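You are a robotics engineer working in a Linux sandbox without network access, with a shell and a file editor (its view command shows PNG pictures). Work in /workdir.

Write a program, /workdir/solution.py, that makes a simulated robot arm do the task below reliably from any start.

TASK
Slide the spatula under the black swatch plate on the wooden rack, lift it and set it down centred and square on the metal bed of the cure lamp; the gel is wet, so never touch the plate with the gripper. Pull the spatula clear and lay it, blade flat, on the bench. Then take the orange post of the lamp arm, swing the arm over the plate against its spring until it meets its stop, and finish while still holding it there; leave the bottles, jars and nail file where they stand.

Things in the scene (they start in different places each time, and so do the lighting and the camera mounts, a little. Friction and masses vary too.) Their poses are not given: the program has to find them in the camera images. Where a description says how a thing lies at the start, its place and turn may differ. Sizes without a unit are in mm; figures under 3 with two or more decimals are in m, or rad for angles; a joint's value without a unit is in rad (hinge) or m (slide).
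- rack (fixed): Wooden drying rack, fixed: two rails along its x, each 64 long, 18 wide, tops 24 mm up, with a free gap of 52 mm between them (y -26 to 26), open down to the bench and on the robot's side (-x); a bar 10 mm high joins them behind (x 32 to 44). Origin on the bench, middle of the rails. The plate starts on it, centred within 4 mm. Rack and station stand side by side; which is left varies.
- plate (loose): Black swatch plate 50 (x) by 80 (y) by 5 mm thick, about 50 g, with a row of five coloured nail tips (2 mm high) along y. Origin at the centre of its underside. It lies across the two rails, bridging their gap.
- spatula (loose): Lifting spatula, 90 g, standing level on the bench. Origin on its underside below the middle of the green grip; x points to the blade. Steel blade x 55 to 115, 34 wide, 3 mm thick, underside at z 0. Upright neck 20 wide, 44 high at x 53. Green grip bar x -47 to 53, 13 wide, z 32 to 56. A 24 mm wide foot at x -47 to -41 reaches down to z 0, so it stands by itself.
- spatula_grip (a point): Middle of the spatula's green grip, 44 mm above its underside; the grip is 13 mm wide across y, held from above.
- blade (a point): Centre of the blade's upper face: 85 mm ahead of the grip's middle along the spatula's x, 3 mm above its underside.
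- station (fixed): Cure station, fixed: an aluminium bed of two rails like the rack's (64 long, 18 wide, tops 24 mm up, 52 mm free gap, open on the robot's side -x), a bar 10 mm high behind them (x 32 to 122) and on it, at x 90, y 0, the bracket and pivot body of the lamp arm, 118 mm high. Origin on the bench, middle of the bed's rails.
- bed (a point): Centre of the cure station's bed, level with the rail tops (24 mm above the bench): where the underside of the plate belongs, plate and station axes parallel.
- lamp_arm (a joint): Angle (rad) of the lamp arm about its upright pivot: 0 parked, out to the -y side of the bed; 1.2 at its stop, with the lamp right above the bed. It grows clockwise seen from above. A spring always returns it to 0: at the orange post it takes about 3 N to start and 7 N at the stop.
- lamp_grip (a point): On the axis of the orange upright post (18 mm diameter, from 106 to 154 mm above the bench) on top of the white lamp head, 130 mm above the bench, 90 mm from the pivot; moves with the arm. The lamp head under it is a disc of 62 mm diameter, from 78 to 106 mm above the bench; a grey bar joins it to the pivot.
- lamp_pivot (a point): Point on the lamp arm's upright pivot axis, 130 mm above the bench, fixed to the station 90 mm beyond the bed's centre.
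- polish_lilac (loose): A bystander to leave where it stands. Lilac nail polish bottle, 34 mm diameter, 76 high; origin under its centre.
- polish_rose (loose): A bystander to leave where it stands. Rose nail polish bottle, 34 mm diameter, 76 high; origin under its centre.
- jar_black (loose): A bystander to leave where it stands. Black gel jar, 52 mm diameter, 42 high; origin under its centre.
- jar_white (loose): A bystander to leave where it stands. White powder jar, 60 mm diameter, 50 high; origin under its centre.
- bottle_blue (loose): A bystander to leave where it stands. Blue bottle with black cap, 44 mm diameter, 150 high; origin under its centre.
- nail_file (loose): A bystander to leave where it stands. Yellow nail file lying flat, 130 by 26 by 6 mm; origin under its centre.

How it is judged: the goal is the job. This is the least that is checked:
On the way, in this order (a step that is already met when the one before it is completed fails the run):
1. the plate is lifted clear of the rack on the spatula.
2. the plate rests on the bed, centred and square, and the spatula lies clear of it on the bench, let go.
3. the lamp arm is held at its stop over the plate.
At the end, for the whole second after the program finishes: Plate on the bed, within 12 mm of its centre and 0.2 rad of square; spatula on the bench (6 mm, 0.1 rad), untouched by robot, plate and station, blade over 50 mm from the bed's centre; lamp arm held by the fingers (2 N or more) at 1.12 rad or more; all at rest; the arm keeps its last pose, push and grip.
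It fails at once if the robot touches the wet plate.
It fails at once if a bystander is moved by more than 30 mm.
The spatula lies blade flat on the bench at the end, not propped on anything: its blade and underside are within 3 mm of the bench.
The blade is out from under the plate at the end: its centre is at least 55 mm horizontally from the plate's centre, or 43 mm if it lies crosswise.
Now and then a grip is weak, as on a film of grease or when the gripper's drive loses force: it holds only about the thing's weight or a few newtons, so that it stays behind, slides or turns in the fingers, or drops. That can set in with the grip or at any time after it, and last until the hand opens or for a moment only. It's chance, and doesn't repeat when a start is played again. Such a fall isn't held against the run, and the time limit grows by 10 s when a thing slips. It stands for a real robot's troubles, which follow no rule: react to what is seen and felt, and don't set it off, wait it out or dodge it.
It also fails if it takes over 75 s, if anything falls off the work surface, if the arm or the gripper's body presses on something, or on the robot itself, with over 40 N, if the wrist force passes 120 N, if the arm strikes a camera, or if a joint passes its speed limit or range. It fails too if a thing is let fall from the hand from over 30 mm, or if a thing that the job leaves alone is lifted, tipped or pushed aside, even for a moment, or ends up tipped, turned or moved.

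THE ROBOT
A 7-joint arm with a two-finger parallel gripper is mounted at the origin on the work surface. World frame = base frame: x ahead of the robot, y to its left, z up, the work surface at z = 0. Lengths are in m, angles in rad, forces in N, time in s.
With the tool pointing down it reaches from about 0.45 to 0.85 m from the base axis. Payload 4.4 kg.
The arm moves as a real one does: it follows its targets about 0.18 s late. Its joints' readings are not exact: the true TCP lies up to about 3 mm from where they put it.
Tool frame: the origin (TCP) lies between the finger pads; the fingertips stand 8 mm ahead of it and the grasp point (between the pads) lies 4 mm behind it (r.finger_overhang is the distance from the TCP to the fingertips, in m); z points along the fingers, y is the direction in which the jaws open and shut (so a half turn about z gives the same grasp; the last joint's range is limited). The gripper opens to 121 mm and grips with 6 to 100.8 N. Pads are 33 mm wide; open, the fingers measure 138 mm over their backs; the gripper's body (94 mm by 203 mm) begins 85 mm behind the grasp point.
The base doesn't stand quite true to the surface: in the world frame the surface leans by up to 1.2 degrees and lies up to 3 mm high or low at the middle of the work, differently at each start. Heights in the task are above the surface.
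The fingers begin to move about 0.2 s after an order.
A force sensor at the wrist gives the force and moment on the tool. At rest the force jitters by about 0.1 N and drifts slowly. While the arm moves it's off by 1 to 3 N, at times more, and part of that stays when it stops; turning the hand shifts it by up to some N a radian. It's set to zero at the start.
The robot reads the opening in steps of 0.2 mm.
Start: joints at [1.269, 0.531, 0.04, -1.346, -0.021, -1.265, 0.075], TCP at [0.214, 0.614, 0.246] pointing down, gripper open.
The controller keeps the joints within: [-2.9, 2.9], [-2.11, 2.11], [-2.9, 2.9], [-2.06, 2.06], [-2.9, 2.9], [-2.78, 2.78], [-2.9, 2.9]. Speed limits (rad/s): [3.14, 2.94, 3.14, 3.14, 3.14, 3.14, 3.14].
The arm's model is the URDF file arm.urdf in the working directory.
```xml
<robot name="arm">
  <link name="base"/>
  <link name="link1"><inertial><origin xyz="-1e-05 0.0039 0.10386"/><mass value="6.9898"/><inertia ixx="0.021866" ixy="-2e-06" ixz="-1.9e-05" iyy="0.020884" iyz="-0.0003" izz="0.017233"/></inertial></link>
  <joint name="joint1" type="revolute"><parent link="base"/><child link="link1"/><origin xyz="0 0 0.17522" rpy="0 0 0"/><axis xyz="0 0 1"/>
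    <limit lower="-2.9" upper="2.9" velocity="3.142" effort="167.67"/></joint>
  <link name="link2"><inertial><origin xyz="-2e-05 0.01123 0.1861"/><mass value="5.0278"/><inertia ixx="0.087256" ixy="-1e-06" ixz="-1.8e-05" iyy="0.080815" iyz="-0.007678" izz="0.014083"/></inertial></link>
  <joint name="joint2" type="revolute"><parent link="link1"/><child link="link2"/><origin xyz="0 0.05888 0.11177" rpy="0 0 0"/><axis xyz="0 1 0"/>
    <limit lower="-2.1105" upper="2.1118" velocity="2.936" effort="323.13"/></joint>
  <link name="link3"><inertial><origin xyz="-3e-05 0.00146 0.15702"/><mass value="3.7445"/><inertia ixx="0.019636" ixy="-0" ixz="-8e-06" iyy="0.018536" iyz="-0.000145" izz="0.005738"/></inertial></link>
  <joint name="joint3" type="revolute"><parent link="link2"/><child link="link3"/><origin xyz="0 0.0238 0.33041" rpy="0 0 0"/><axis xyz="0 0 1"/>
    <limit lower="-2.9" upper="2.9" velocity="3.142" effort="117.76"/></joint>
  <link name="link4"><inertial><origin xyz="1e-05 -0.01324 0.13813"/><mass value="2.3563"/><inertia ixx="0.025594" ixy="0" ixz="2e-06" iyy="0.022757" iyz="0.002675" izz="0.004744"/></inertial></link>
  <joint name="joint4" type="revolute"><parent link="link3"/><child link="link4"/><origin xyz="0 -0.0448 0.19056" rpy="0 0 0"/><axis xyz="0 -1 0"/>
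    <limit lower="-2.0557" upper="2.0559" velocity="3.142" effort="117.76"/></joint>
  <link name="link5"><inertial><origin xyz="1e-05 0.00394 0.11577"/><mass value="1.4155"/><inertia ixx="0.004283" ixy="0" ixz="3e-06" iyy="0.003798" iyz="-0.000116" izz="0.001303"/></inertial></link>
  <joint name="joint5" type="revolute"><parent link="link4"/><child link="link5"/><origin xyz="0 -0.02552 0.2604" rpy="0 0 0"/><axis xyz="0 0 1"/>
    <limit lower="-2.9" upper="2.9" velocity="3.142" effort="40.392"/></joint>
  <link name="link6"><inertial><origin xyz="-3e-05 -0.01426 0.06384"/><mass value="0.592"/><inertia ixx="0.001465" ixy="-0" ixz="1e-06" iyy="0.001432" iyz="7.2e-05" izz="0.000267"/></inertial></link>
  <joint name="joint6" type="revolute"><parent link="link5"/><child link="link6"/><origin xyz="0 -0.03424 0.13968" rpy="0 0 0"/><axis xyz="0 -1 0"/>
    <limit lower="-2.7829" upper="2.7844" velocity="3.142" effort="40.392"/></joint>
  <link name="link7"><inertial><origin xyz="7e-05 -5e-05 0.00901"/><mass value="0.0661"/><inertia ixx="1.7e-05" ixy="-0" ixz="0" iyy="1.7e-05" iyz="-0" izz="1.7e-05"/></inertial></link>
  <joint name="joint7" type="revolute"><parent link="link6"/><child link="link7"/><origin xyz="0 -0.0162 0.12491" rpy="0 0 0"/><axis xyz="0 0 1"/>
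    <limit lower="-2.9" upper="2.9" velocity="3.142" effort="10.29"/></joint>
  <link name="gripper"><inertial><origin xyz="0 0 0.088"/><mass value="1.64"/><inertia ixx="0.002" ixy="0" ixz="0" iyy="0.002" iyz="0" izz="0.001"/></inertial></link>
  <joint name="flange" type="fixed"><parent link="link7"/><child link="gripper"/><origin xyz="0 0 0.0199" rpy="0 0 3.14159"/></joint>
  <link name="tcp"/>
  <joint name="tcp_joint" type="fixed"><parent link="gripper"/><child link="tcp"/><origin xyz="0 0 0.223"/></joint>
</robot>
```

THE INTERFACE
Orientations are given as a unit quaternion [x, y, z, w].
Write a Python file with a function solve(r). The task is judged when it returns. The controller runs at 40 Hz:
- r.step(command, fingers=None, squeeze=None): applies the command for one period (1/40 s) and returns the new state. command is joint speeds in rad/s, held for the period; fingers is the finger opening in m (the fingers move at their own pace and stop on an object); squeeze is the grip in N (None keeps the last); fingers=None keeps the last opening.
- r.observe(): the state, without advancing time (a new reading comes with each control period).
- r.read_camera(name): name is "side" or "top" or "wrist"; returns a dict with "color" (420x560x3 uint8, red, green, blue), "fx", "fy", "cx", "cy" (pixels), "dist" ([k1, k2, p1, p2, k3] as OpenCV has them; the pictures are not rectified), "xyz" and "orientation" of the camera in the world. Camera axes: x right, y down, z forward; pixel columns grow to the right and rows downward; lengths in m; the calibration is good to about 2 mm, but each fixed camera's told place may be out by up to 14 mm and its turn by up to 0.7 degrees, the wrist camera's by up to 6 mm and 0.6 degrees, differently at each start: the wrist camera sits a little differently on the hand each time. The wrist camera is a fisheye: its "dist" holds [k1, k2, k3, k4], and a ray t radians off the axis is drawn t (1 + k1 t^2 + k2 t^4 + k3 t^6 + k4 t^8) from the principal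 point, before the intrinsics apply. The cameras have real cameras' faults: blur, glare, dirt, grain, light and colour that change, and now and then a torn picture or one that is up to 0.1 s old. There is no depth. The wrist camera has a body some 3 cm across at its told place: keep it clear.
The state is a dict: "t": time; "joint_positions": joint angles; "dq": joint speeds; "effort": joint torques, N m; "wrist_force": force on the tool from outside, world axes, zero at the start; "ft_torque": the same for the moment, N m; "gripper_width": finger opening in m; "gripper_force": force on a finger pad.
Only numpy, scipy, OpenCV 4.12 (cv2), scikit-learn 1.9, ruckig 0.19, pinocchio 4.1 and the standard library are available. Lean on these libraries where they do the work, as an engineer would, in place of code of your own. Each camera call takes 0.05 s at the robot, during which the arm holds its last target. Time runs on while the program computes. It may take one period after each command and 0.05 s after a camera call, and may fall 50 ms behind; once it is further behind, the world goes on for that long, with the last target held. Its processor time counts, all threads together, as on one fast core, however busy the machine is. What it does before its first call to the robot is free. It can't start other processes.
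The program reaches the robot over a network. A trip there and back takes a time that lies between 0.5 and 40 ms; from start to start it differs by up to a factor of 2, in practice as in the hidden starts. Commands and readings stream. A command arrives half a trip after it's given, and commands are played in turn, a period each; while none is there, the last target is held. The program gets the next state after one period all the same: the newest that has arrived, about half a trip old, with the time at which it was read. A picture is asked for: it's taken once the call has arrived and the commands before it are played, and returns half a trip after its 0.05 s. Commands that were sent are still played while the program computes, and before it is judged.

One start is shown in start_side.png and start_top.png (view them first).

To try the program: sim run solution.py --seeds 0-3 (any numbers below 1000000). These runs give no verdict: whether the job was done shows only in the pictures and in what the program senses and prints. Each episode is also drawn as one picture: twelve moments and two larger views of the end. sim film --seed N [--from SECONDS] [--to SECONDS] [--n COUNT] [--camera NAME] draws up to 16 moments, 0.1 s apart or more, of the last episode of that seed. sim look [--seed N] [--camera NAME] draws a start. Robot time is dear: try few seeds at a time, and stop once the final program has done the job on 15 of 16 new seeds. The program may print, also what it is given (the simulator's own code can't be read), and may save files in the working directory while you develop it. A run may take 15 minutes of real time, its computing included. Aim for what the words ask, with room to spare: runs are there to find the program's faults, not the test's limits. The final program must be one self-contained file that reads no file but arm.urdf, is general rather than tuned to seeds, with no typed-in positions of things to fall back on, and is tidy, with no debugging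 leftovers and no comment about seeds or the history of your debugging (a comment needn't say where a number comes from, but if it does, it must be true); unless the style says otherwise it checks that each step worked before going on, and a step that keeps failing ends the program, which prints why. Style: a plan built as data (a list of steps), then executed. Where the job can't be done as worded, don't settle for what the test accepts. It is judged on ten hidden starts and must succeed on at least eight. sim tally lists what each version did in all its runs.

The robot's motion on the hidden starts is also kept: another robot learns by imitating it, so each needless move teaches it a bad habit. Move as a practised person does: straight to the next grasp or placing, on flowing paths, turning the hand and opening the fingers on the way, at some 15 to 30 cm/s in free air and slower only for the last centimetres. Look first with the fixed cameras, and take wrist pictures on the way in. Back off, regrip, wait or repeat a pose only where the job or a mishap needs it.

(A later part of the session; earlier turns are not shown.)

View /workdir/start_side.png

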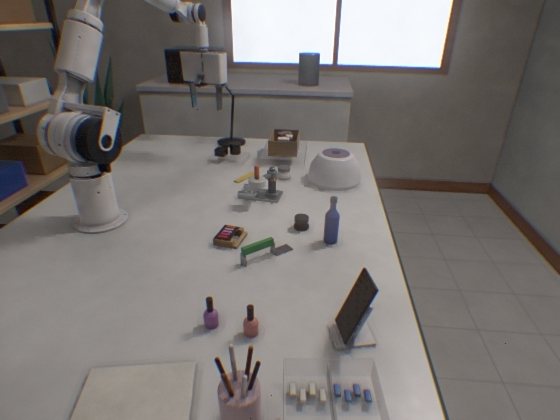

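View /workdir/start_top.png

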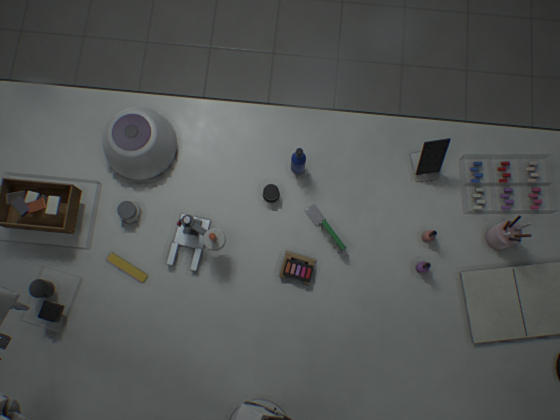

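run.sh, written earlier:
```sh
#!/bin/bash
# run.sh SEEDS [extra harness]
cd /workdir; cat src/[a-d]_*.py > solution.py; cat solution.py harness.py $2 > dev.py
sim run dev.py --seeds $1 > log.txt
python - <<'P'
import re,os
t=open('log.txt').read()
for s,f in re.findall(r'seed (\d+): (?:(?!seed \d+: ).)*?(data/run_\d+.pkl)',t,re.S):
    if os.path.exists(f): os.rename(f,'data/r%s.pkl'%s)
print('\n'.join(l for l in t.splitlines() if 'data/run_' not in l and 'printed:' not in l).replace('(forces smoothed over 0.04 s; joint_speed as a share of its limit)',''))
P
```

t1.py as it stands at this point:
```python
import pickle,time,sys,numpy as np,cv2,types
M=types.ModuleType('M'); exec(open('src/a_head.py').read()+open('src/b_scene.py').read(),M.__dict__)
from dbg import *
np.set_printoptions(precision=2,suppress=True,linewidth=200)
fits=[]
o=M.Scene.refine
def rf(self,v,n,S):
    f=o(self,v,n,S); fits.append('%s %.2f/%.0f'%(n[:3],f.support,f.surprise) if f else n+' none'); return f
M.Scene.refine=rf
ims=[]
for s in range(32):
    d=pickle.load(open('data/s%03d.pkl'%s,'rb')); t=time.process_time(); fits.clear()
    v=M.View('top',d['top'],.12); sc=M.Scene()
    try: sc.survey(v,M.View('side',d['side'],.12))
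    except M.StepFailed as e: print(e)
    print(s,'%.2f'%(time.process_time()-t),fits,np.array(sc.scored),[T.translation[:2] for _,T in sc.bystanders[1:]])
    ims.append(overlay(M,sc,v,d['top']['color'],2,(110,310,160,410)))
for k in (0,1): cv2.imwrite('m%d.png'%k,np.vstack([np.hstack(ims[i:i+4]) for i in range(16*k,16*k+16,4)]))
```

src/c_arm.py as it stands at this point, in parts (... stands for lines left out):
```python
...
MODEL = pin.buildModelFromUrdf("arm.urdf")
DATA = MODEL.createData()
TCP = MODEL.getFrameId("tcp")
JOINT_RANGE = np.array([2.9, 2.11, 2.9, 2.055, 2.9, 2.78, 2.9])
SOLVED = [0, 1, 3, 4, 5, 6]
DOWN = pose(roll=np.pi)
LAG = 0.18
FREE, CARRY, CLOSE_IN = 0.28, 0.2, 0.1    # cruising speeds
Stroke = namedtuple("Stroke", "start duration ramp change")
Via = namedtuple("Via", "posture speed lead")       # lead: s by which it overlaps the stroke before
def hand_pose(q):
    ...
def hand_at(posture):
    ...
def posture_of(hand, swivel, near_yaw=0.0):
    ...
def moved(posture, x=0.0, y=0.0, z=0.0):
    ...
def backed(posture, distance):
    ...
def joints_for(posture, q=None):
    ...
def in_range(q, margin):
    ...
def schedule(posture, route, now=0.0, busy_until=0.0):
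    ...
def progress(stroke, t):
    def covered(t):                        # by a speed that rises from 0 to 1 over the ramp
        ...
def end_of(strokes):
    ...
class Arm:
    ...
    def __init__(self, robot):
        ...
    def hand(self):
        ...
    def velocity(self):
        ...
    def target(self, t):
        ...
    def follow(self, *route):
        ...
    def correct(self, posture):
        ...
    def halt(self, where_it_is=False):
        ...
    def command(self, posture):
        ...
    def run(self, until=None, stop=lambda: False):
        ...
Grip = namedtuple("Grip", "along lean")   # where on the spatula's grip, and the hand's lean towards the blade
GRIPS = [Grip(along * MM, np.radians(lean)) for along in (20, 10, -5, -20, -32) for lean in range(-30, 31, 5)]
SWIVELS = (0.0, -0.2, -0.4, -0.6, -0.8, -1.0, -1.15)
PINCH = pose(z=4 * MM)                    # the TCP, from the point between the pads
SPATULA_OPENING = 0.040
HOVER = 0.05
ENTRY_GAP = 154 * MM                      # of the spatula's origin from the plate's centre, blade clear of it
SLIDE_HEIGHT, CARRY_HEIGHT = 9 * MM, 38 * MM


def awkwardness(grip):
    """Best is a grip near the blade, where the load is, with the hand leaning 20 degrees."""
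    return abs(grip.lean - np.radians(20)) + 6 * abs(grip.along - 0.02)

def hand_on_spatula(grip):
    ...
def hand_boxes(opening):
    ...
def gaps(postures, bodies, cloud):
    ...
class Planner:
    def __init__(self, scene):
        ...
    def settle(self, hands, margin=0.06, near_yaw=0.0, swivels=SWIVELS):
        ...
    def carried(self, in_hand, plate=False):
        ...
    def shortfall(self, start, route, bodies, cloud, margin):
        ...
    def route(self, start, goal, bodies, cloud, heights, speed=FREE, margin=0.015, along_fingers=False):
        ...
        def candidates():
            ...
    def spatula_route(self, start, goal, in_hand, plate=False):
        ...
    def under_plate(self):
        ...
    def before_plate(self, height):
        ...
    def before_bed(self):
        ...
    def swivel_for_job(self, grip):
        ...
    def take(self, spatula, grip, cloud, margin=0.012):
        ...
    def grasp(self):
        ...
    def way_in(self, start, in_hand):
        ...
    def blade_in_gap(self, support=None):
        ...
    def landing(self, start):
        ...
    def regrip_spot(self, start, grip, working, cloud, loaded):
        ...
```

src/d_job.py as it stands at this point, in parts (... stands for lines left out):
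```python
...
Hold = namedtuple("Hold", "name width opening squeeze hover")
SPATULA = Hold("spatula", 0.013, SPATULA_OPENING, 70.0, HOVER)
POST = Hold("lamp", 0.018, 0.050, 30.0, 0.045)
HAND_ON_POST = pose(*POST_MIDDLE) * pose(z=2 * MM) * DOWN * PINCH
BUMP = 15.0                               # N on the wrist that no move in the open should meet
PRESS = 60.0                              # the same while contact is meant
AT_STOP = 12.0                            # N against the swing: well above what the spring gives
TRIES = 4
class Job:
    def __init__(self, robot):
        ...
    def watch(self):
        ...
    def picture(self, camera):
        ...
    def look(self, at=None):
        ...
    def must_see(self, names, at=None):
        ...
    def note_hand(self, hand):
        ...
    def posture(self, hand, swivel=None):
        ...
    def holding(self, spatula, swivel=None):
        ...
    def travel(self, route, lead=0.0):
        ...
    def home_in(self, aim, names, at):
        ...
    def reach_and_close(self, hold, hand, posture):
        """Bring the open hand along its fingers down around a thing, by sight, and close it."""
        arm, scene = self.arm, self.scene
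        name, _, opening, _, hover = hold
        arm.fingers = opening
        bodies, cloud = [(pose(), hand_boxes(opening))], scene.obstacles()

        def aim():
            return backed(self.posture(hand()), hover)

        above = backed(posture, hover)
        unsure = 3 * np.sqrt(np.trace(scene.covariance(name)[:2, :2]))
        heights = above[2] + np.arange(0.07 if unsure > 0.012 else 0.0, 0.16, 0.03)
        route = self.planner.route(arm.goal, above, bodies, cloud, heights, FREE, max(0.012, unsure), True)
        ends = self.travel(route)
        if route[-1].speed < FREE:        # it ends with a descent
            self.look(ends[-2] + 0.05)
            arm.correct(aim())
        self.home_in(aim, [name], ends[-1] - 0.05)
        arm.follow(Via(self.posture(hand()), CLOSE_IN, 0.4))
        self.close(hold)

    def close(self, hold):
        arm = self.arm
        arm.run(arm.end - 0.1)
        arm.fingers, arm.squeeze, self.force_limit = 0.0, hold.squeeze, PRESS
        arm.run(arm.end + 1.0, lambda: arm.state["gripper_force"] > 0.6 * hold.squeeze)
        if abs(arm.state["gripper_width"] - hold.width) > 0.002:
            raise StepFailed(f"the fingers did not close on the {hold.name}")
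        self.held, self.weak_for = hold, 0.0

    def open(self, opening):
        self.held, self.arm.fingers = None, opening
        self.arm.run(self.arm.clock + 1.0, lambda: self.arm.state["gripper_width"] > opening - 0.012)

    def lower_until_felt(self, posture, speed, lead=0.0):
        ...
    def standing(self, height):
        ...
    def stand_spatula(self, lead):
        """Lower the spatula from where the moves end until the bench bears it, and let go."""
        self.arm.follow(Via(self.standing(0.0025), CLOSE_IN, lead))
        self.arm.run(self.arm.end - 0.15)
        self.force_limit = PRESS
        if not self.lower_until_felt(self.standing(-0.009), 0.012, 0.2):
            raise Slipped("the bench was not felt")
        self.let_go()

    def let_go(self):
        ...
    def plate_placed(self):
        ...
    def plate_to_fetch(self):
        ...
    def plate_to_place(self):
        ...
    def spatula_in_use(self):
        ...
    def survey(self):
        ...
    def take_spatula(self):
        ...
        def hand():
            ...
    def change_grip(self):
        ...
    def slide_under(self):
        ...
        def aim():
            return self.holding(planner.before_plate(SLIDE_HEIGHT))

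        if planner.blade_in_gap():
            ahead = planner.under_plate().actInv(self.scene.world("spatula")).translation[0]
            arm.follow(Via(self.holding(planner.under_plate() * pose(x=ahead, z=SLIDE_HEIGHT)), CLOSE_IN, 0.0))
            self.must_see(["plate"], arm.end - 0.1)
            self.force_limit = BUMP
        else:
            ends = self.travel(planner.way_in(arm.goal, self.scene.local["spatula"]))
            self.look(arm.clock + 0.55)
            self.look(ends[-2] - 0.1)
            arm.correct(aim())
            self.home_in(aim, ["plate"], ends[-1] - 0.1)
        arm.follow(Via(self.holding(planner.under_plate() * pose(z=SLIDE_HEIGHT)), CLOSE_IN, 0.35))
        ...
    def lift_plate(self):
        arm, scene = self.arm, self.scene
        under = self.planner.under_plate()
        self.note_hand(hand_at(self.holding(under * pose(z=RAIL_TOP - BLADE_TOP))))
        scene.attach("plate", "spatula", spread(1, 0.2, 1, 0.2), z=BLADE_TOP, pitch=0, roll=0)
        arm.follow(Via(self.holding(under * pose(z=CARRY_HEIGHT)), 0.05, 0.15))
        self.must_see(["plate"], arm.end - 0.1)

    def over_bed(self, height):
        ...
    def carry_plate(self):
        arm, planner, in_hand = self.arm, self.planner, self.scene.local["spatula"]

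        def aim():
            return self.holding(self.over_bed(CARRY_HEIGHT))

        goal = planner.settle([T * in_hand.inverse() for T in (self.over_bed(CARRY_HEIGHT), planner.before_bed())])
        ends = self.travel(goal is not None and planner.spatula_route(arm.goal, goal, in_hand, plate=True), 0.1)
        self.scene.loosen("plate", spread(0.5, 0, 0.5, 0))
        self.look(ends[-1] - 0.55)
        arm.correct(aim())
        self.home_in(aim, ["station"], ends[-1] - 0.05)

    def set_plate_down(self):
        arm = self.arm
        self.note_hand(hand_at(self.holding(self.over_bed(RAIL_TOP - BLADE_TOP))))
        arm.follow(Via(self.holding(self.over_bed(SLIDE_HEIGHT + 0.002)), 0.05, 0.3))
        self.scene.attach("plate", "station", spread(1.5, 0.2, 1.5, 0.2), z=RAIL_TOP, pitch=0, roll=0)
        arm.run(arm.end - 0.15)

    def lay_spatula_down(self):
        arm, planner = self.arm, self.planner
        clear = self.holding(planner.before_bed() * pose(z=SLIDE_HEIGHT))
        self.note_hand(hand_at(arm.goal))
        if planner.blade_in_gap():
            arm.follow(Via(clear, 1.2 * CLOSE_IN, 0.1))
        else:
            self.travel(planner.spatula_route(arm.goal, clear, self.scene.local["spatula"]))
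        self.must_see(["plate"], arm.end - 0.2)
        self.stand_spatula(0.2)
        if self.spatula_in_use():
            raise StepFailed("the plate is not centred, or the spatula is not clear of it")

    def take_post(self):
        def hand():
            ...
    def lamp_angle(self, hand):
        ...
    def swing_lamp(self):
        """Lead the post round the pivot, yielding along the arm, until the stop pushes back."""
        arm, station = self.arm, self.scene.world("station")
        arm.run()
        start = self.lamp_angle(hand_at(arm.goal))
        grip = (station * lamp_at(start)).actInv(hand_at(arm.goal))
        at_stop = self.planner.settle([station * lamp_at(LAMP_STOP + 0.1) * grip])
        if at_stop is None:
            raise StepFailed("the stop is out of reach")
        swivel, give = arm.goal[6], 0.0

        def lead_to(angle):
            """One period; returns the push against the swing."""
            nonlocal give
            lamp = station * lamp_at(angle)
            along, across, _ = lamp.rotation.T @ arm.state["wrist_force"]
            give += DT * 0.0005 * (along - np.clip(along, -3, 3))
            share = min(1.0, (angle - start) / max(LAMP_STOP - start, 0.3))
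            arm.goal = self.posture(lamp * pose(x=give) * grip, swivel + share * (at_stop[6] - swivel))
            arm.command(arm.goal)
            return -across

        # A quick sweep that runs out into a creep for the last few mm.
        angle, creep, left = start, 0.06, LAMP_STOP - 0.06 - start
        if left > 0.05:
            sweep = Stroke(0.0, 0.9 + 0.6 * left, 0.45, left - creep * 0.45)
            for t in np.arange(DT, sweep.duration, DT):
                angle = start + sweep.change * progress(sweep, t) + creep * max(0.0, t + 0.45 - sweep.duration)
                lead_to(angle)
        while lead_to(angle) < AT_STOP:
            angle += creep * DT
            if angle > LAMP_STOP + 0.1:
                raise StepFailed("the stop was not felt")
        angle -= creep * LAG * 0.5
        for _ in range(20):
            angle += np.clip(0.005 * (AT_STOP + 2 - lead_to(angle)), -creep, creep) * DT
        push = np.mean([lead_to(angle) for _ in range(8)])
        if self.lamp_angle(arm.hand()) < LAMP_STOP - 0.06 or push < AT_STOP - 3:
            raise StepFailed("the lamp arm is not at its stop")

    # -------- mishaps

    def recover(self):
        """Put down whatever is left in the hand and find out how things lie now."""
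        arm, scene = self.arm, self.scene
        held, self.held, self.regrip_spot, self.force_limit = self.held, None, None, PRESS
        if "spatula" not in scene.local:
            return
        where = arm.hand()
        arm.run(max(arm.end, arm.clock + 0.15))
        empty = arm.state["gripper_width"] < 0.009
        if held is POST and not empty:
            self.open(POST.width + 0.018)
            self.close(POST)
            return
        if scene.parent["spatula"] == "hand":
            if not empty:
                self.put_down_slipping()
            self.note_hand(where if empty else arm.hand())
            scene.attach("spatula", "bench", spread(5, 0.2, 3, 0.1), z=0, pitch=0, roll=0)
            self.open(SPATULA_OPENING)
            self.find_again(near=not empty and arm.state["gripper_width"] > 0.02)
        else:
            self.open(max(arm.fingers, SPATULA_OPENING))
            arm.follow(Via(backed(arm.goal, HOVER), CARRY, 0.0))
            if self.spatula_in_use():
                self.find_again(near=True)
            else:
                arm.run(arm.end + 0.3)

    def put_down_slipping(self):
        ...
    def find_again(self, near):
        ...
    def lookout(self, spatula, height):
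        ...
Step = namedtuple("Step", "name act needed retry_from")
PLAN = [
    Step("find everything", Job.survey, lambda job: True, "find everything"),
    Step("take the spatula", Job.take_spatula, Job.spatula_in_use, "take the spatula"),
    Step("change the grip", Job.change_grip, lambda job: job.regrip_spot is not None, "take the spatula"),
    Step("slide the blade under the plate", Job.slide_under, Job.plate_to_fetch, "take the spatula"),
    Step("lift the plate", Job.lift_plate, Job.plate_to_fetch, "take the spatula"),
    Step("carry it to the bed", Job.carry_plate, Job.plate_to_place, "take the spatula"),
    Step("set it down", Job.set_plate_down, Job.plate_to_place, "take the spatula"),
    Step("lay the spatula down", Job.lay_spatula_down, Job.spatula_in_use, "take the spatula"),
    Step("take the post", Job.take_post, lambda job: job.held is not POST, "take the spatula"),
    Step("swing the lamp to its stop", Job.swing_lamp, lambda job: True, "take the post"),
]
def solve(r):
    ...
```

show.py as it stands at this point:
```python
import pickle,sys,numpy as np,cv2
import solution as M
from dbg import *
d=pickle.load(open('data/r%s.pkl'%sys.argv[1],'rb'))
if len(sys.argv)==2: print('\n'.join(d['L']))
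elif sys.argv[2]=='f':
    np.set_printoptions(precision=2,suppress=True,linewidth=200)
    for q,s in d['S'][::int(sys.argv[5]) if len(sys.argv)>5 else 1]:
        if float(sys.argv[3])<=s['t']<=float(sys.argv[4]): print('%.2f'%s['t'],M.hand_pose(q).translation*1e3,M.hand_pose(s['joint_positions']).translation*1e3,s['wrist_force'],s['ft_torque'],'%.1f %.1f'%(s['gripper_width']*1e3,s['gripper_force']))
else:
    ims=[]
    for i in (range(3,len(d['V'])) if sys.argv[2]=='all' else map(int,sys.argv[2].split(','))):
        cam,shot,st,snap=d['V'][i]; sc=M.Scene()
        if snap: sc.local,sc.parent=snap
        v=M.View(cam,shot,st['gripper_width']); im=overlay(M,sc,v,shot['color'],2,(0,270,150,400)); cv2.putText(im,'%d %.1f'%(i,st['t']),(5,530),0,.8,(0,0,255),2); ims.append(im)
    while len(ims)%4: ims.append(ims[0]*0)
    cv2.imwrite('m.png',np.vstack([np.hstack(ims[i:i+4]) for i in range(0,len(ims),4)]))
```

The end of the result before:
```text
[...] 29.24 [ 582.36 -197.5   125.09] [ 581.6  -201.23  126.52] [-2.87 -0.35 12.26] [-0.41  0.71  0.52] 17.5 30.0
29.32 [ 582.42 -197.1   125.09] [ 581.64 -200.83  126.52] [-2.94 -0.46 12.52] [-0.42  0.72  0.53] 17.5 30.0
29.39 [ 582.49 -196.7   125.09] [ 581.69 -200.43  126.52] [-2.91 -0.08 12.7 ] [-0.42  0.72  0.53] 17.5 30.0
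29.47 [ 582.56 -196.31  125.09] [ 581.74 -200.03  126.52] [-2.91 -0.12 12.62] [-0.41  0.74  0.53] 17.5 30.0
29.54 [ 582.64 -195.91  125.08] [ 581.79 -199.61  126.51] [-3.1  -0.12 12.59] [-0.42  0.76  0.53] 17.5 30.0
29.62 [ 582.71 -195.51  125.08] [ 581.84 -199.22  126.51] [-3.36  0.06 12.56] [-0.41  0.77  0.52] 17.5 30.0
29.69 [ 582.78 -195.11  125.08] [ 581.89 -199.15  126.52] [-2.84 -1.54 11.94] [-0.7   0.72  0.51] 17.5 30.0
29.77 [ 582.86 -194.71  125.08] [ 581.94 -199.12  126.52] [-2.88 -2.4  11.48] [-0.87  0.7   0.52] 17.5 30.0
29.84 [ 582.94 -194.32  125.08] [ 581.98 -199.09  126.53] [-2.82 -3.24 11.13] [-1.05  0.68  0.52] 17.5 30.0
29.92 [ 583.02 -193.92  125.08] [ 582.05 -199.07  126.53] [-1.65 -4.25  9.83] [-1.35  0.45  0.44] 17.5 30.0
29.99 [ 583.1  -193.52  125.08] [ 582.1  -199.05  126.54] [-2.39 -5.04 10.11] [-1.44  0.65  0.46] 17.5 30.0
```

```bash
cd /workdir; python show.py 5 | cut -c1-230; python show.py 7 | cut -c1-230
```

View /workdir/pics/film_39_5.png

```text
 0.00 == find everything F [0. 0. 0.] w 121.2 goal [214.  613.4 245.8  70.8   0.1   0.    0.4]
 0.20 == take the spatula F [-0.  -0.   0.1] w 121.2 goal [214.  613.4 245.8  70.8   0.1   0.    0.4]
 3.78 look#3 v0.16 pla 0.71/1 rac 0.58/5 lam 0.64/1 sta 0.58/6 spa 0.76/1 | plate rac [ 1.3  1.  -0.1] bench [-1.4 -0.4  0.8] cam [ 0.6  0.6 -1.5]
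        correct [-2.2 -1.9 -0.4 -0.2  0.1 -0.5]
 4.52 look#4 v0.11 pla 0.58/4 rac 0.56/3 lam 0.66/0 sta 0.57/1 spa 0.62/2 | plate rac [ 2.5  1.2 -0. ] bench [-2.4 -0.5  0.9] cam [ 1.1  0.9 -4.1]
        correct [ 3.  -4.7 -1.   0.5 -0.  -0.1]
 4.88 look#5 v0.02 pla 0.59/2 rac 0.56/2 lam 0.68/1 sta 0.57/3 spa 0.48/0 | plate rac [3.3 1.3 0. ] bench [-2.9 -0.3  1. ] cam [ 1.3  1.2 -5.3]
        correct [ 1.4 -0.5 -0.9  0.1 -0.2 -0. ]
 6.15 == slide the blade under the plate F [-0.2 -1.5  2. ] w 12.7 goal [642.7 -36.8  38.  156.2   9.9  -1.1   0. ]
 7.07 look#6 v0.06 spa 0.68/3 SLIP[ 3.3 -0.   0.7] pla 0.55/1 rac 0.55/1 lam 0.60/4 sta 0.51/2 spa 0.64/4 | plate rac [ 3.5  1.2 -0.3] bench [-3.2 -0.1  1. ] cam [-0.6  1.5 -5.7]
 9.50 look#7 v0.11 spa 0.61/2 SLIP[ 1.   0.  -2.1] pla 0.45/4 rac 0.42/3 lam 0.33/2 sta 0.41/5 spa 0.59/0 | plate rac [ 3.5  1.4 -0.1] bench [-3.2 -0.3  1.1] cam [-0.8  5.9 -4.1]
        correct [ 7.6 -4.5  0.1  0.1  0.1  0.1]
 9.71 look#8 v0.07 spa 0.51/1 SLIP[1.7 0.  0.4] pla 0.76/3 rac 0.51/1 lam 0.42/4 sta 0.48/6 spa 0.50/0 | plate rac [ 3.5  1.8 -0.1] bench [-3.2 -0.2  1. ] cam [-0.4  6.4 -3.8]
        correct [ 0.6  1.4  0.7 -0.   0.2 -0.1]
10.66 == lift the plate F [ 1.2 -0.3 -1.2] w 12.7 goal [ 397.2 -202.7   44.8   -5.    10.2    1.1   -8. ]
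11.70 look#9 v0.04 pla 0.84/4 SLIP[-0.4 -0.1  3.2] pla 0.84/5 rac 0.51/2 lam 0.40/6 sta 0.53/10 spa 0.50/1 | plate spa [88.4  2.5  0.1] bench [-3.  -0.1  0.9] cam [ 0.5  5.8 -3.7]
11.70 == carry it to the bed F [ 1.1 -0.3 -1.1] w 12.7 goal [ 397.1 -203.2   73.8   -5.    10.2    1.1   -8. ]
13.43 look#10 v0.20 pla 0.84/1 SLIP[-0.1 -0.   1.9] pla 0.83/1 rac 0.51/3 lam 0.46/1 sta 0.43/0 | plate spa [88.2  2.9 -0. ] bench [-3.  -0.1  0.9] cam [ 0.4  5.7 -3.7]
        correct [ 0.2 -0.6 -0.   0.2  0.   0. ]
13.99 look#11 v0.11 pla 0.81/0 SLIP[-0. -0. -0.] pla 0.81/0 rac 0.51/4 lam 0.37/2 sta 0.44/8 spa 0.56/3 | plate spa [88.4  2.8  0.1] bench [-3.2 -0.1  0.9] cam [ 0.2  5.9 -4.2]
        correct [-0.4  0.   0.3  0.   0.1 -0. ]
13.99 == set it down F [ 1.1  0.3 -1.4] w 12.7 goal [433.3 146.   80.2  -9.9  10.4   0.8  -4. ]
14.94 == lay the spatula down F [ 0.9 -0.5 -1.3] w 12.7 goal [433.4 146.4  53.2  -9.9  10.4   0.8  -4. ]
15.86 look#12 v0.11 spa 0.46/2 SLIP[-2.3  0.   0.6] pla 0.79/1 rac 0.44/6 lam 0.30/3 sta 0.46/8 spa 0.37/2 | plate sta [ 1.5  0.2 -0.1] bench [-3.2 -0.1  0.9] cam [ 0.3  5.7 -4.4]
16.68 open: F [ 1.7 -0.5  3. ] spatula by hand [387.5 158.4   0.8 -10.   -0.1   0.1]
17.03 == take the post F [ 1.3 -0.5  0.1] w 29.3 goal [369.8 161.1  43.   -9.8  10.3   1.   -4. ]
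19.09 look#13 v0.12 pla 0.73/1 lam 0.52/6 sta 0.61/7 spa 0.63/3 | plate sta [ 0.1  1.2 -0.2] bench [-3.5 -0.1  0.9] cam [ 0.2  5.7 -3.8]
        correct [-0.1 -0.6 -0.3 -0.1 -0.  -0. ]
19.15 look#14 v0.12 pla 0.75/1 lam 0.56/4 sta 0.62/6 spa 0.65/1 | plate sta [-0.7  1.8 -0.3] bench [-3.7 -0.1  0.9] cam [ 0.2  5.7 -3.5]
        correct [-0.  -0.4 -0.2 -0.1 -0.  -0. ]
20.40 == swing the lamp to its stop F [ 1.3 -4.7  1.2] w 17.5 goal [578.3  36.9 125.2  58.5  -0.8   0.3   0. ]
24.65 end F [  0.1 -13.8  12.6] 29.9885946046561 0.017478999999999998
 0.00 == find everything F [0. 0. 0.] w 121.2 goal [214.  613.4 245.8  70.8   0.1   0.    0.4]
 0.20 == take the spatula F [-0.  -0.1  0. ] w 121.2 goal [214.  613.4 245.8  70.8   0.1   0.    0.4]
 3.52 look#3 v0.14 pla 0.42/3 rac 0.35/1 spa 0.53/1 | plate rac [-0.4 -0.8 -0.9] bench [-0.1 -0.3  0.3] cam [1.5 0.2 0.4]
        correct [ 7.  -9.2  0.2  0.4 -0.  -0. ]
 3.93 look#4 v0.10 pla 0.50/1 rac 0.31/1 spa 0.50/0 | plate rac [-0.5 -0.7 -0.9] bench [ 0.1 -0.2  0.4] cam [ 1.5 -0.   0.8]
        correct [-0.6 -0.   0.3 -0.   0.  -0.1]
 5.21 == slide the blade under the plate F [-1.  -1.3 -0.9] w 12.7 goal [ 472.1  -11.3   40.9 -116.7   20.4    0.1   -8. ]
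 6.12 look#5 v0.10 spa 0.62/1 SLIP[-1.6 -0.  -3.7] pla 0.38/1 rac 0.38/1 spa 0.60/2 | plate rac [-0.7 -0.7 -0.8] bench [-0.4 -0.3  0.4] cam [ 1.7  0.4 -0.3]
 7.24 look#6 v0.07 spa 0.57/1 SLIP[-0.1  0.  -3.3] pla 0.64/2 rac 0.55/1 lam 0.35/6 sta 0.42/3 spa 0.55/3 | plate rac [-0.4 -1.2 -1.2] bench [-0.3 -0.4  0.4] cam [ 1.6 -0.4 -0.2]
        correct [-3.1 -0.5  0.2  0.1 -0.3  0. ]
 7.40 look#7 v0.07 spa 0.60/1 SLIP[1.  0.  1.9] pla 0.73/0 rac 0.56/0 lam 0.54/3 sta 0.45/3 spa 0.59/1 | plate rac [-0.4 -1.4 -1.3] bench [-0.4 -0.3  0.2] cam [ 1.7 -0.2 -0.2]
        correct [-0.2  0.2  0.4  0.   0.2 -0.2]
 8.35 == lift the plate F [ 0.7 -0.9 -1.6] w 12.7 goal [ 504.6 -129.8   51.1   -5.8   19.8    0.2    0. ]
 9.38 look#8 v0.04 pla 0.86/1 SLIP[-1.1 -0.  -2.8] pla 0.85/2 rac 0.52/1 lam 0.51/2 sta 0.47/3 spa 0.61/4 | plate spa [89.1 -0.1 -1.4] bench [-0.7 -0.4  0.1] cam [ 1.6 -0.1 -0.8]
 9.38 == carry it to the bed F [-0.1 -0.6 -1.2] w 12.7 goal [ 504.4 -129.9   80.1   -5.8   19.8    0.2    0. ]
10.87 look#9 v0.20 pla 0.74/2 SLIP[-1.3 -0.  -3.4] pla 0.74/3 rac 0.42/3 lam 0.30/4 sta 0.29/3 spa 0.61/5 | plate spa [89.3  0.  -1.5] bench [-1.  -0.5  0. ] cam [ 1.4 -0.1 -1.7]
        correct [ 0.7  0.   0.1  0.1 -0.1 -0.1]
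11.43 look#10 v0.12 pla 0.74/0 SLIP[-0.7  0.  -2.3] pla 0.75/1 rac 0.43/6 lam 0.38/7 sta 0.36/2 spa 0.44/0 | plate spa [89.4 -0.2 -1.7] bench [-1.  -0.5  0.2] cam [ 1.5 -0.2 -1.9]
        correct [ 1.5 -2.5  0.4  0.5 -0.1  0.1]
11.43 == set it down F [-0.   0.  -1.5] w 12.7 goal [521.9 171.4  81.7   9.8  19.6   0.    0. ]
12.38 == lay the spatula down F [-0.2 -0.4 -1. ] w 12.7 goal [522.1 171.5  54.7   9.8  19.6   0.    0. ]
13.28 look#11 v0.11 spa 0.41/2 SLIP[-6.7  0.  -1.5] pla 0.72/1 rac 0.41/7 lam 0.48/13 sta 0.56/1 spa 0.44/1 | plate sta [0.5 4.1 0.1] bench [-0.7 -0.6  0.4] cam [ 1.5 -1.  -1.9]
13.70 open: F [-0.5 -1.2  2.6] spatula by hand [451.5 163.8   5.    8.1   0.   -0.1]
14.05 == take the post F [ 0.1 -0.6 -0.3] w 29.3 goal [458.8 164.8  48.9   8.2  19.3   0.2  -0. ]
16.14 look#12 v0.11 pla 0.73/1 lam 0.57/6 sta 0.48/4 spa 0.77/5 | plate sta [ 0.3  4.6 -0.2] bench [-1.7 -0.7  0.4] cam [ 1.7 -1.2 -0.9]
        correct [-0.2 -1.1 -0.6 -0.1 -0.1 -0.1]
16.19 look#13 v0.11 pla 0.73/0 lam 0.59/5 sta 0.53/4 spa 0.78/5 | plate sta [ 0.2  5.  -0.4] bench [-2.  -0.8  0.5] cam [ 1.8 -1.3 -0.6]
        correct [-0.1 -0.5 -0.2 -0.  -0.1 -0.1]
17.44 == swing the lamp to its stop F [ 3.  -2.4  0.7] w 17.5 goal [668.7 104.6 128.7  77.2  -0.6  -0.7   0. ]
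21.72 end F [  4.3 -12.6  10.3] 30.057224705815315 0.017478999999999998
```

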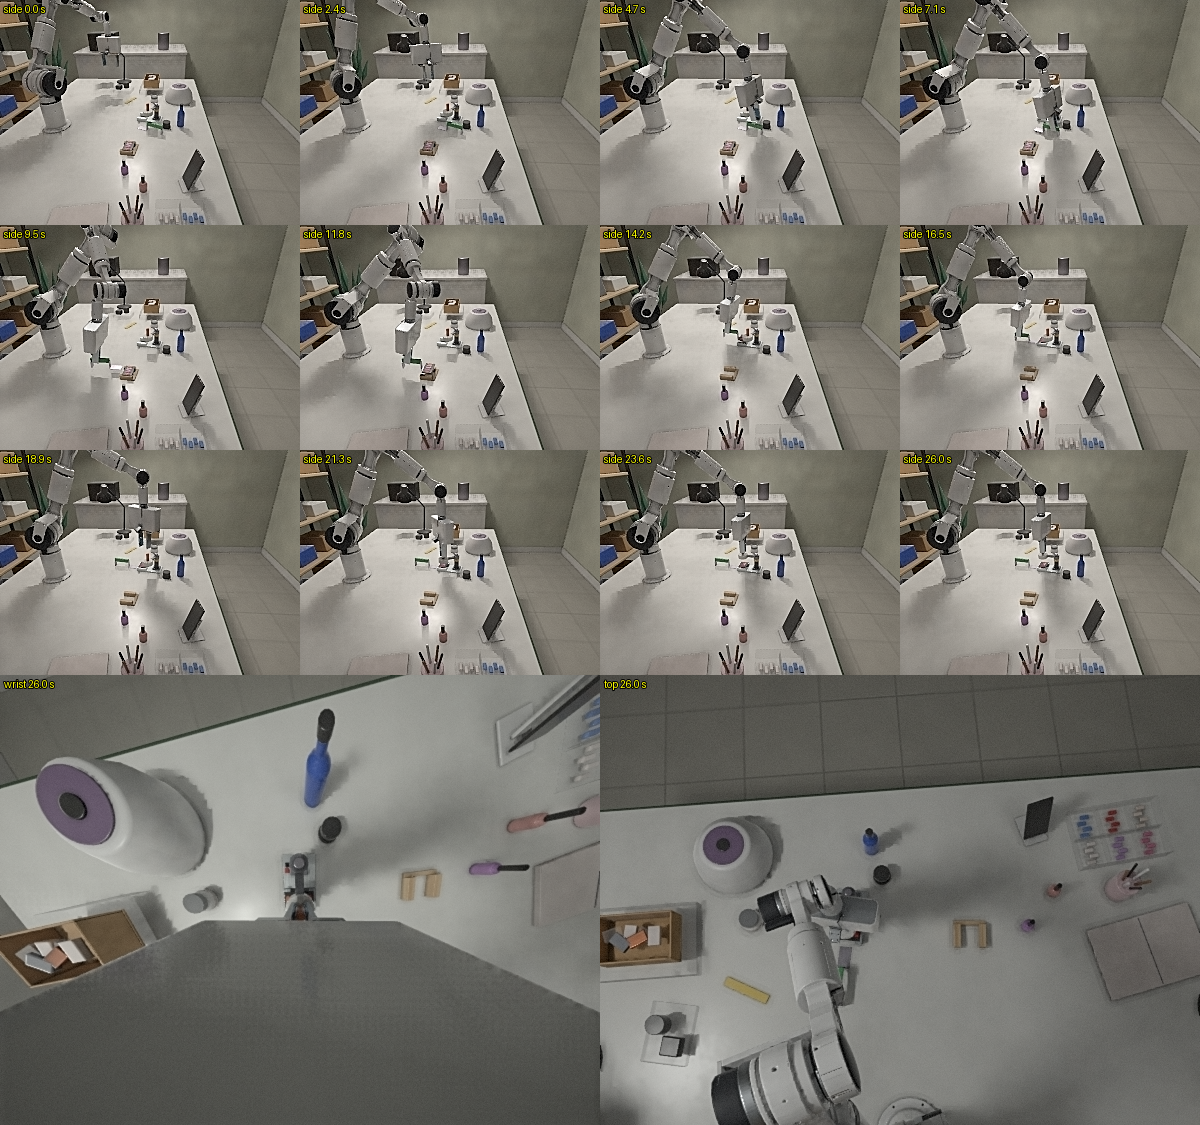

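```bash
cd /workdir; python show.py 7 4,5,7,8,9,10,11,13;  python show.py 7 f 11 13.9 4
```

View /workdir/m.png

```text
11.07 [518.69 148.    81.15] [517.23 116.26  81.87] [ 0.11 -0.82 -1.6 ] [-0.03 -0.62 -0.  ] 12.7 70.0
11.17 [519.74 162.95  81.25] [518.62 133.57  81.81] [-0.4  -0.44 -1.49] [ 0.04 -0.63 -0.02] 12.7 70.0
11.27 [520.23 171.32  81.29] [519.68 150.46  81.63] [-0.32  0.02 -0.73] [ 0.14 -0.63 -0.04] 12.7 70.0
11.37 [520.36 173.86  81.3 ] [520.2  163.2   81.47] [-0.09  0.85 -1.84] [ 0.19 -0.63 -0.05] 12.7 70.0
11.53 [520.5  173.74  81.34] [520.53 172.18  81.57] [-0.14 -0.21 -1.48] [ 0.13 -0.62 -0.03] 12.7 70.0
11.63 [521.12 172.7   81.31] [520.81 173.12  81.8 ] [ 0.08 -0.6  -1.3 ] [ 0.09 -0.62 -0.02] 12.7 70.0
11.73 [521.75 171.67  80.2 ] [521.12 173.22  81.92] [ 0.13 -0.9  -1.27] [ 0.07 -0.62 -0.01] 12.7 70.0
11.83 [521.91 171.44  77.31] [521.16 172.99  81.65] [-0.18 -0.75 -1.29] [ 0.08 -0.56 -0.01] 12.7 70.0
11.93 [521.94 171.45  72.93] [522.36 172.59  80.07] [ 0.41 -0.48 -0.84] [ 0.08 -0.63 -0.01] 12.7 70.0
12.03 [521.98 171.46  67.96] [522.87 172.21  76.78] [ 0.02 -0.39 -1.28] [ 0.07 -0.61 -0.01] 12.7 70.0
12.13 [522.02 171.47  63.  ] [522.68 171.92  72.22] [ 0.04 -0.33 -1.08] [ 0.07 -0.61 -0.01] 12.7 70.0
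12.23 [522.06 171.48  58.74] [522.57 171.74  67.32] [ 0.23 -0.34 -0.87] [ 0.07 -0.63 -0.02] 12.7 70.0
12.33 [522.08 171.49  55.98] [522.55 171.63  62.71] [ 0.18 -0.4  -0.96] [ 0.07 -0.62 -0.01] 12.7 70.0
12.43 [522.09 171.49  54.85] [522.52 171.54  59.03] [-0.3  -0.6  -1.09] [ 0.08 -0.62 -0.01] 12.7 70.0
12.53 [521.46 171.42  54.68] [522.54 171.5   56.77] [ 0.   -0.59 -0.98] [ 0.07 -0.62 -0.02] 12.7 70.0
12.63 [518.06 171.06  54.55] [522.35 171.41  55.74] [ 0.36 -0.23 -0.66] [ 0.09 -0.63 -0.01] 12.7 70.0
12.73 [510.68 170.27  54.26] [520.52 170.72  54.65] [ 0.62 -0.36 -0.97] [ 0.08 -0.68 -0.01] 12.7 70.0
12.83 [500.   169.12  53.84] [515.75 169.75  54.1 ] [ 0.73 -0.35 -0.97] [ 0.07 -0.69 -0.  ] 12.7 70.0
12.93 [488.1  167.85  53.37] [507.7  169.04  54.07] [ 0.05 -0.25 -0.73] [ 0.07 -0.66 -0.  ] 12.7 70.0
13.03 [476.35 166.6   52.91] [497.35 168.25  54.11] [ 0.27 -0.42 -0.85] [ 0.08 -0.62 -0.01] 12.7 70.0
13.13 [466.51 165.55  52.52] [486.15 167.21  53.94] [-0.3  -0.71 -0.69] [ 0.06 -0.62 -0.01] 12.7 70.0
13.30 [460.38 164.9   52.27] [469.65 165.61  53.66] [-0.43 -0.77 -1.17] [ 0.05 -0.53 -0.01] 12.7 70.0
13.40 [458.01 164.62  51.3 ] [464.58 165.25  53.42] [-0.38 -0.83 -0.94] [ 0.06 -0.59 -0.01] 12.7 70.0
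13.50 [457.68 164.5   48.65] [461.35 165.02  52.47] [-0.12 -0.49 -0.78] [ 0.04 -0.59 -0.02] 12.7 70.0
13.60 [457.6  164.44  46.59] [459.57 164.83  50.66] [ 0.12 -0.77 -1.02] [ 0.04 -0.6  -0.01] 12.7 70.0
13.70 [457.6  164.43  46.09] [458.78 164.83  48.87] [-0.52 -1.23  2.64] [-0.05 -0.56 -0.02] 12.7 70.0
13.80 [458.78 164.83  48.87] [458.56 164.66  48.29] [-1.62 -1.    9.41] [ 0.09 -0.3   0.01] 12.7 70.0
13.90 [458.78 164.83  48.87] [458.63 164.67  48.42] [-1.95 -1.01  7.21] [ 0.08 -0.23  0.02] 12.7 70.0
```

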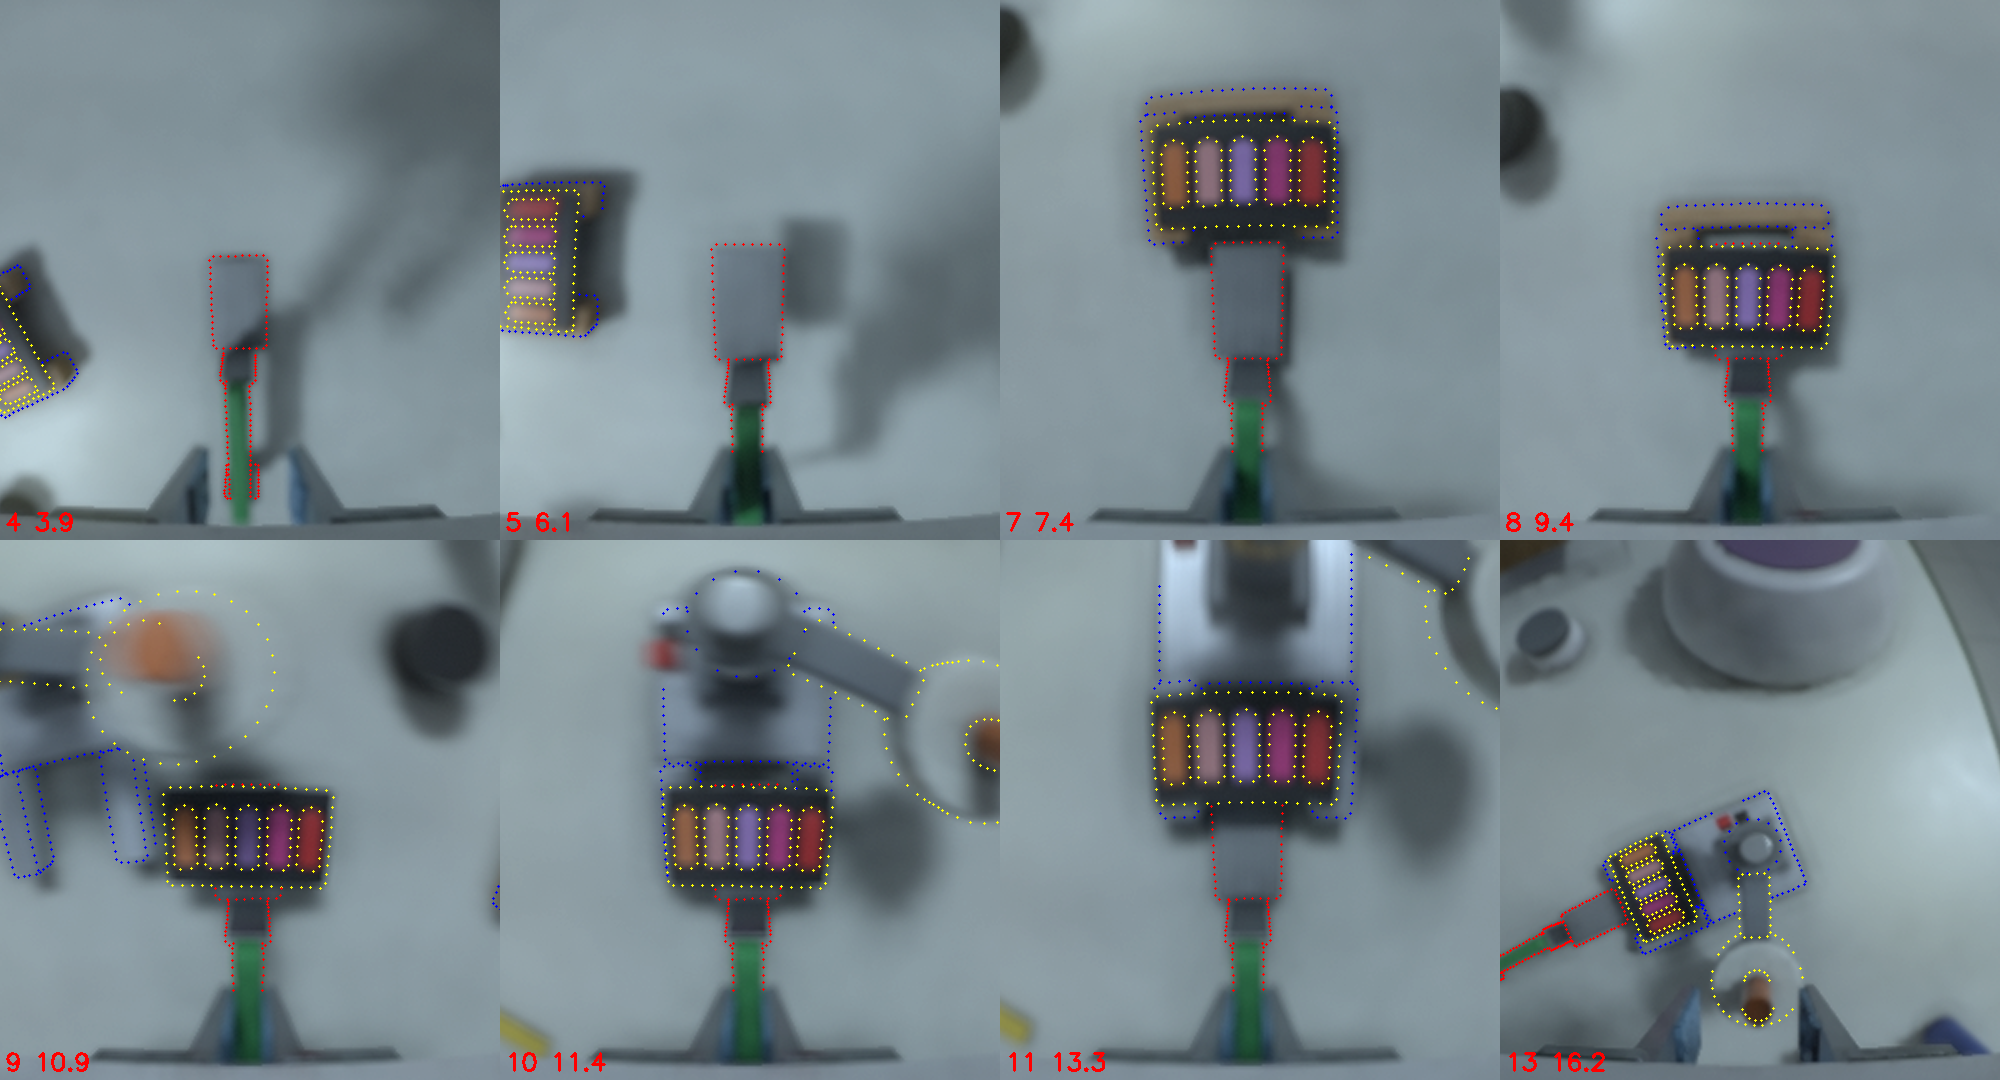

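```bash
cd /workdir; cat > ed.py <<'E'
def sub(f,*pairs):
    s=open(f).read()
    for a,b in pairs:
        assert s.count(a)==1,(f,a,s.count(a)); s=s.replace(a,b)
    open(f,'w').write(s)
def between(f,a,b,new):
    s=open(f).read(); i=s.index(a); j=s.index(b,i) if b else len(s); open(f,'w').write(s[:i]+new+s[j:])
A,B,C,D='src/a_head.py','src/b_scene.py','src/c_arm.py','src/d_job.py'
E
python - <<'E'
from ed import *
sub(C,('SLIDE_HEIGHT, CARRY_HEIGHT = 9 * MM','SLIDE_HEIGHT, CARRY_HEIGHT = 10 * MM'))
sub(D,('''        if route[-1].speed < FREE:        # it ends with a descent
            self.look(ends[-2] + 0.05)
            arm.correct(aim())
        self.home_in(aim, [name], ends[-1] - 0.05)
''','''        if route[-1].speed < FREE and ends[-1] > ends[-2] + 0.25:      # it ends with a descent
            self.look(ends[-2])
            arm.correct(aim())
        self.home_in(aim, [name], ends[-1])
'''),
('''            self.look(ends[-2] - 0.1)
            arm.correct(aim())
            self.home_in(aim, ["plate"], ends[-1] - 0.1)
''','''            if ends[-1] > arm.clock + 0.9:
                self.look(min(ends[-2], ends[-1] - 0.35))
                arm.correct(aim())
            self.home_in(aim, ["plate"], ends[-1])
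'''),
('''        self.look(ends[-1] - 0.55)
        arm.correct(aim())
        self.home_in(aim, ["station"], ends[-1] - 0.05)
''','''        self.look(ends[-1] - 0.8)
        self.home_in(aim, ["station"], ends[-1] + 0.15)
'''),
('SLIDE_HEIGHT + 0.002)), 0.05, 0.3','SLIDE_HEIGHT)), 0.05, 0.35'),
('arm.run(arm.end + 1.0, lambda: arm.state["gripper_force"]','arm.run(max(arm.end, arm.clock) + 1.0, lambda: arm.state["gripper_force"]'),
('["gripper_width"] > opening - 0.012)','["gripper_width"] > 0.024)'),
('self.open(POST.width + 0.018)','self.open(POST.width + 0.01)'),
('''        self.arm.follow(Via(self.standing(0.0025), CLOSE_IN, lead))
        self.arm.run(self.arm.end - 0.15)
        self.force_limit = PRESS
        if not self.lower_until_felt(self.standing(-0.009), 0.012, 0.2):
''','''        self.arm.follow(Via(self.standing(0.004), CLOSE_IN, lead))
        self.arm.run(self.arm.end - 0.25)
        self.force_limit = PRESS
        if not self.lower_until_felt(self.standing(-0.009), 0.014, 0.3):
'''),
('self.must_see(["plate"], arm.end - 0.2)','self.must_see(["plate"], arm.end - 0.1)'))
between(D,'        swivel, give = ','    # -------- mishaps','''        swivel, give = arm.goal[6], np.zeros(3)

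        def lead_to(angle):
            """One period; returns the moment against the swing, as a force at the post."""
            lamp = station * lamp_at(angle)
            force = lamp.rotation.T @ arm.state["wrist_force"]
            give[:] += DT * np.array([0.0005, 0, 0.0001]) * (force - np.clip(force, -2, 2))
            share = np.clip((angle - start) / max(LAMP_STOP - start, 0.3), 0, 1)
            arm.goal = self.posture(lamp * pose(*give) * grip, swivel + share * (at_stop[6] - swivel))
            arm.command(arm.goal)
            return arm.state["ft_torque"][2] / LAMP_RADIUS - force[1]

        # A quick sweep that runs out into a creep for the last few mm.
        angle, creep, left = start, 0.09, LAMP_STOP - 0.02 - start
        if left > 0.06:
            sweep = Stroke(0.0, 0.9 + 0.6 * left, 0.45, left - creep * 0.45)
            for t in np.arange(DT, sweep.duration, DT):
                angle = start + sweep.change * progress(sweep, t) + creep * max(0.0, t + 0.45 - sweep.duration)
                lead_to(angle)
        while lead_to(angle) < AT_STOP or self.lamp_angle(arm.hand()) < LAMP_STOP - 0.06:
            angle += creep * DT
            if angle > LAMP_STOP + 0.16:
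                raise StepFailed("the stop was not felt")
        if np.mean([lead_to(angle) for _ in range(20)][-5:]) < AT_STOP - 2:
            raise StepFailed("the lamp arm is not held at its stop")

''')
sub(D,('lamp_at(LAMP_STOP + 0.1) * grip','lamp_at(LAMP_STOP + 0.16) * grip'))
E
cat > summ.py <<'E'
import pickle,sys,re,numpy as np
for s in sys.argv[1:]:
    d=pickle.load(open('data/r%s.pkl'%s,'rb')); L=d['L']
    looks=[l for l in L if 'look#' in l]
    sl=[np.linalg.norm(np.array(x.split(),float)) for l in looks for x in re.findall(r'SLIP\[([^\]]*)\]',l)]
    print(s,'looks',len(looks),'maxslip %.1f'%max(sl+[0]),'None',sum(l.count('SLIPNone') for l in looks),re.search(r'\| plate (.*?) bench',looks[-1]).group(1),'touch z',[l.split('[')[-1].split()[2] for l in L if 'by hand' in l],L[-1][:60])
E
./run.sh 0-3|grep -v drawn; ./run.sh 11,13,22,26|grep -v drawn; python summ.py 0 1 2 3 11 13 22 26
```

```text
seed 0: ran (24.05 s, 0.26 s of it while the program computed)
  peaks : {'wrist_N': 12.35, 'joint_speed': 0.49}
    22.7 s: done
seed 1: ran (22.83 s, 0.23 s of it while the program computed)
  peaks : {'wrist_N': 14.74, 'joint_speed': 0.48}
    21.5 s: done
seed 2: ran (21.22 s, 1.57 s of it while the program computed)
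  peaks : {'wrist_N': 6.97, 'joint_speed': 0.33}
    7.1 s: could not slide the blade under the plate: the grip gave way
    13.6 s: could not slide the blade under the plate: the spatula or the plate is not lying where it can be taken up
    16.7 s: could not slide the blade under the plate: the spatula or the plate is not lying where it can be taken up
    19.8 s: could not slide the blade under the plate: the spatula or the plate is not lying where it can be taken up
    giving up: 'slide the blade under the plate' failed 4 times
seed 3: ran (28.22 s, 0.8 s of it while the program computed)
  peaks : {'wrist_N': 24.43, 'joint_speed': 0.49}
    9.1 s: could not slide the blade under the plate: the spatula moved in the hand
    26.9 s: done
4 run
seed 11: ran (22.75 s, 0.26 s of it while the program computed)
  peaks : {'wrist_N': 32.15, 'joint_speed': 0.46}
    21.4 s: done
seed 13: ran (30.56 s, 0.41 s of it while the program computed)
  peaks : {'wrist_N': 22.67, 'joint_speed': 0.47}
    29.2 s: done
seed 22: ran (27.43 s, 0.47 s of it while the program computed)
  peaks : {'wrist_N': 20.71, 'joint_speed': 0.5}
    26.1 s: done
seed 26: ran (21.82 s, 0.3 s of it while the program computed)
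  peaks : {'wrist_N': 29.59, 'joint_speed': 0.49}
    20.5 s: done
4 run
0 looks 10 maxslip 5.6 None 0 sta [ 1.  -2.2 -0. ] touch z ['-1.8'] 22.74 end F [ -0.5 -11.2   0.3] 30.05349299084628 0.01747899
1 looks 11 maxslip 4.5 None 0 sta [0.4 0.3 0.1] touch z ['0.'] 21.52 end F [ 2.3 -8.6  4.1] 29.973315596580505 0.0174789999
2 looks 4 maxslip 2.3 None 0 rac [ 0.3  0.3 -0.6] touch z [] 19.80 end F [-0.7  0.3  0.1] 0.0 0.039952
3 looks 12 maxslip 11.9 None 0 sta [0.1 0.2 0.3] touch z ['-0.3'] 26.92 end F [  0.6 -10.8   3.5] 30.111498031765223 0.0174789
11 looks 11 maxslip 4.8 None 0 sta [ 1.2 -0.7 -0.2] touch z ['0.3'] 21.44 end F [-4.4 -9.4 -5.9] 30.00097006559372 0.01747899999
13 looks 13 maxslip 4.3 None 0 sta [-0.3  0.7 -0.1] touch z ['0.3', '1.9'] 29.25 end F [  1.3 -10.1   6.6] 29.969861903227866 0.0174789
22 looks 13 maxslip 3.2 None 0 sta [ 0.4  0.9 -0.6] touch z ['1.3', '-0.4'] 26.12 end F [ 4.  -8.9  2.7] 30.002512335777283 0.0174789999
26 looks 10 maxslip 3.8 None 0 sta [0.2 0.  0.2] touch z ['1.1'] 20.52 end F [  0.1 -10.6  -8.5] 30.03216326236725 0.01747899
```

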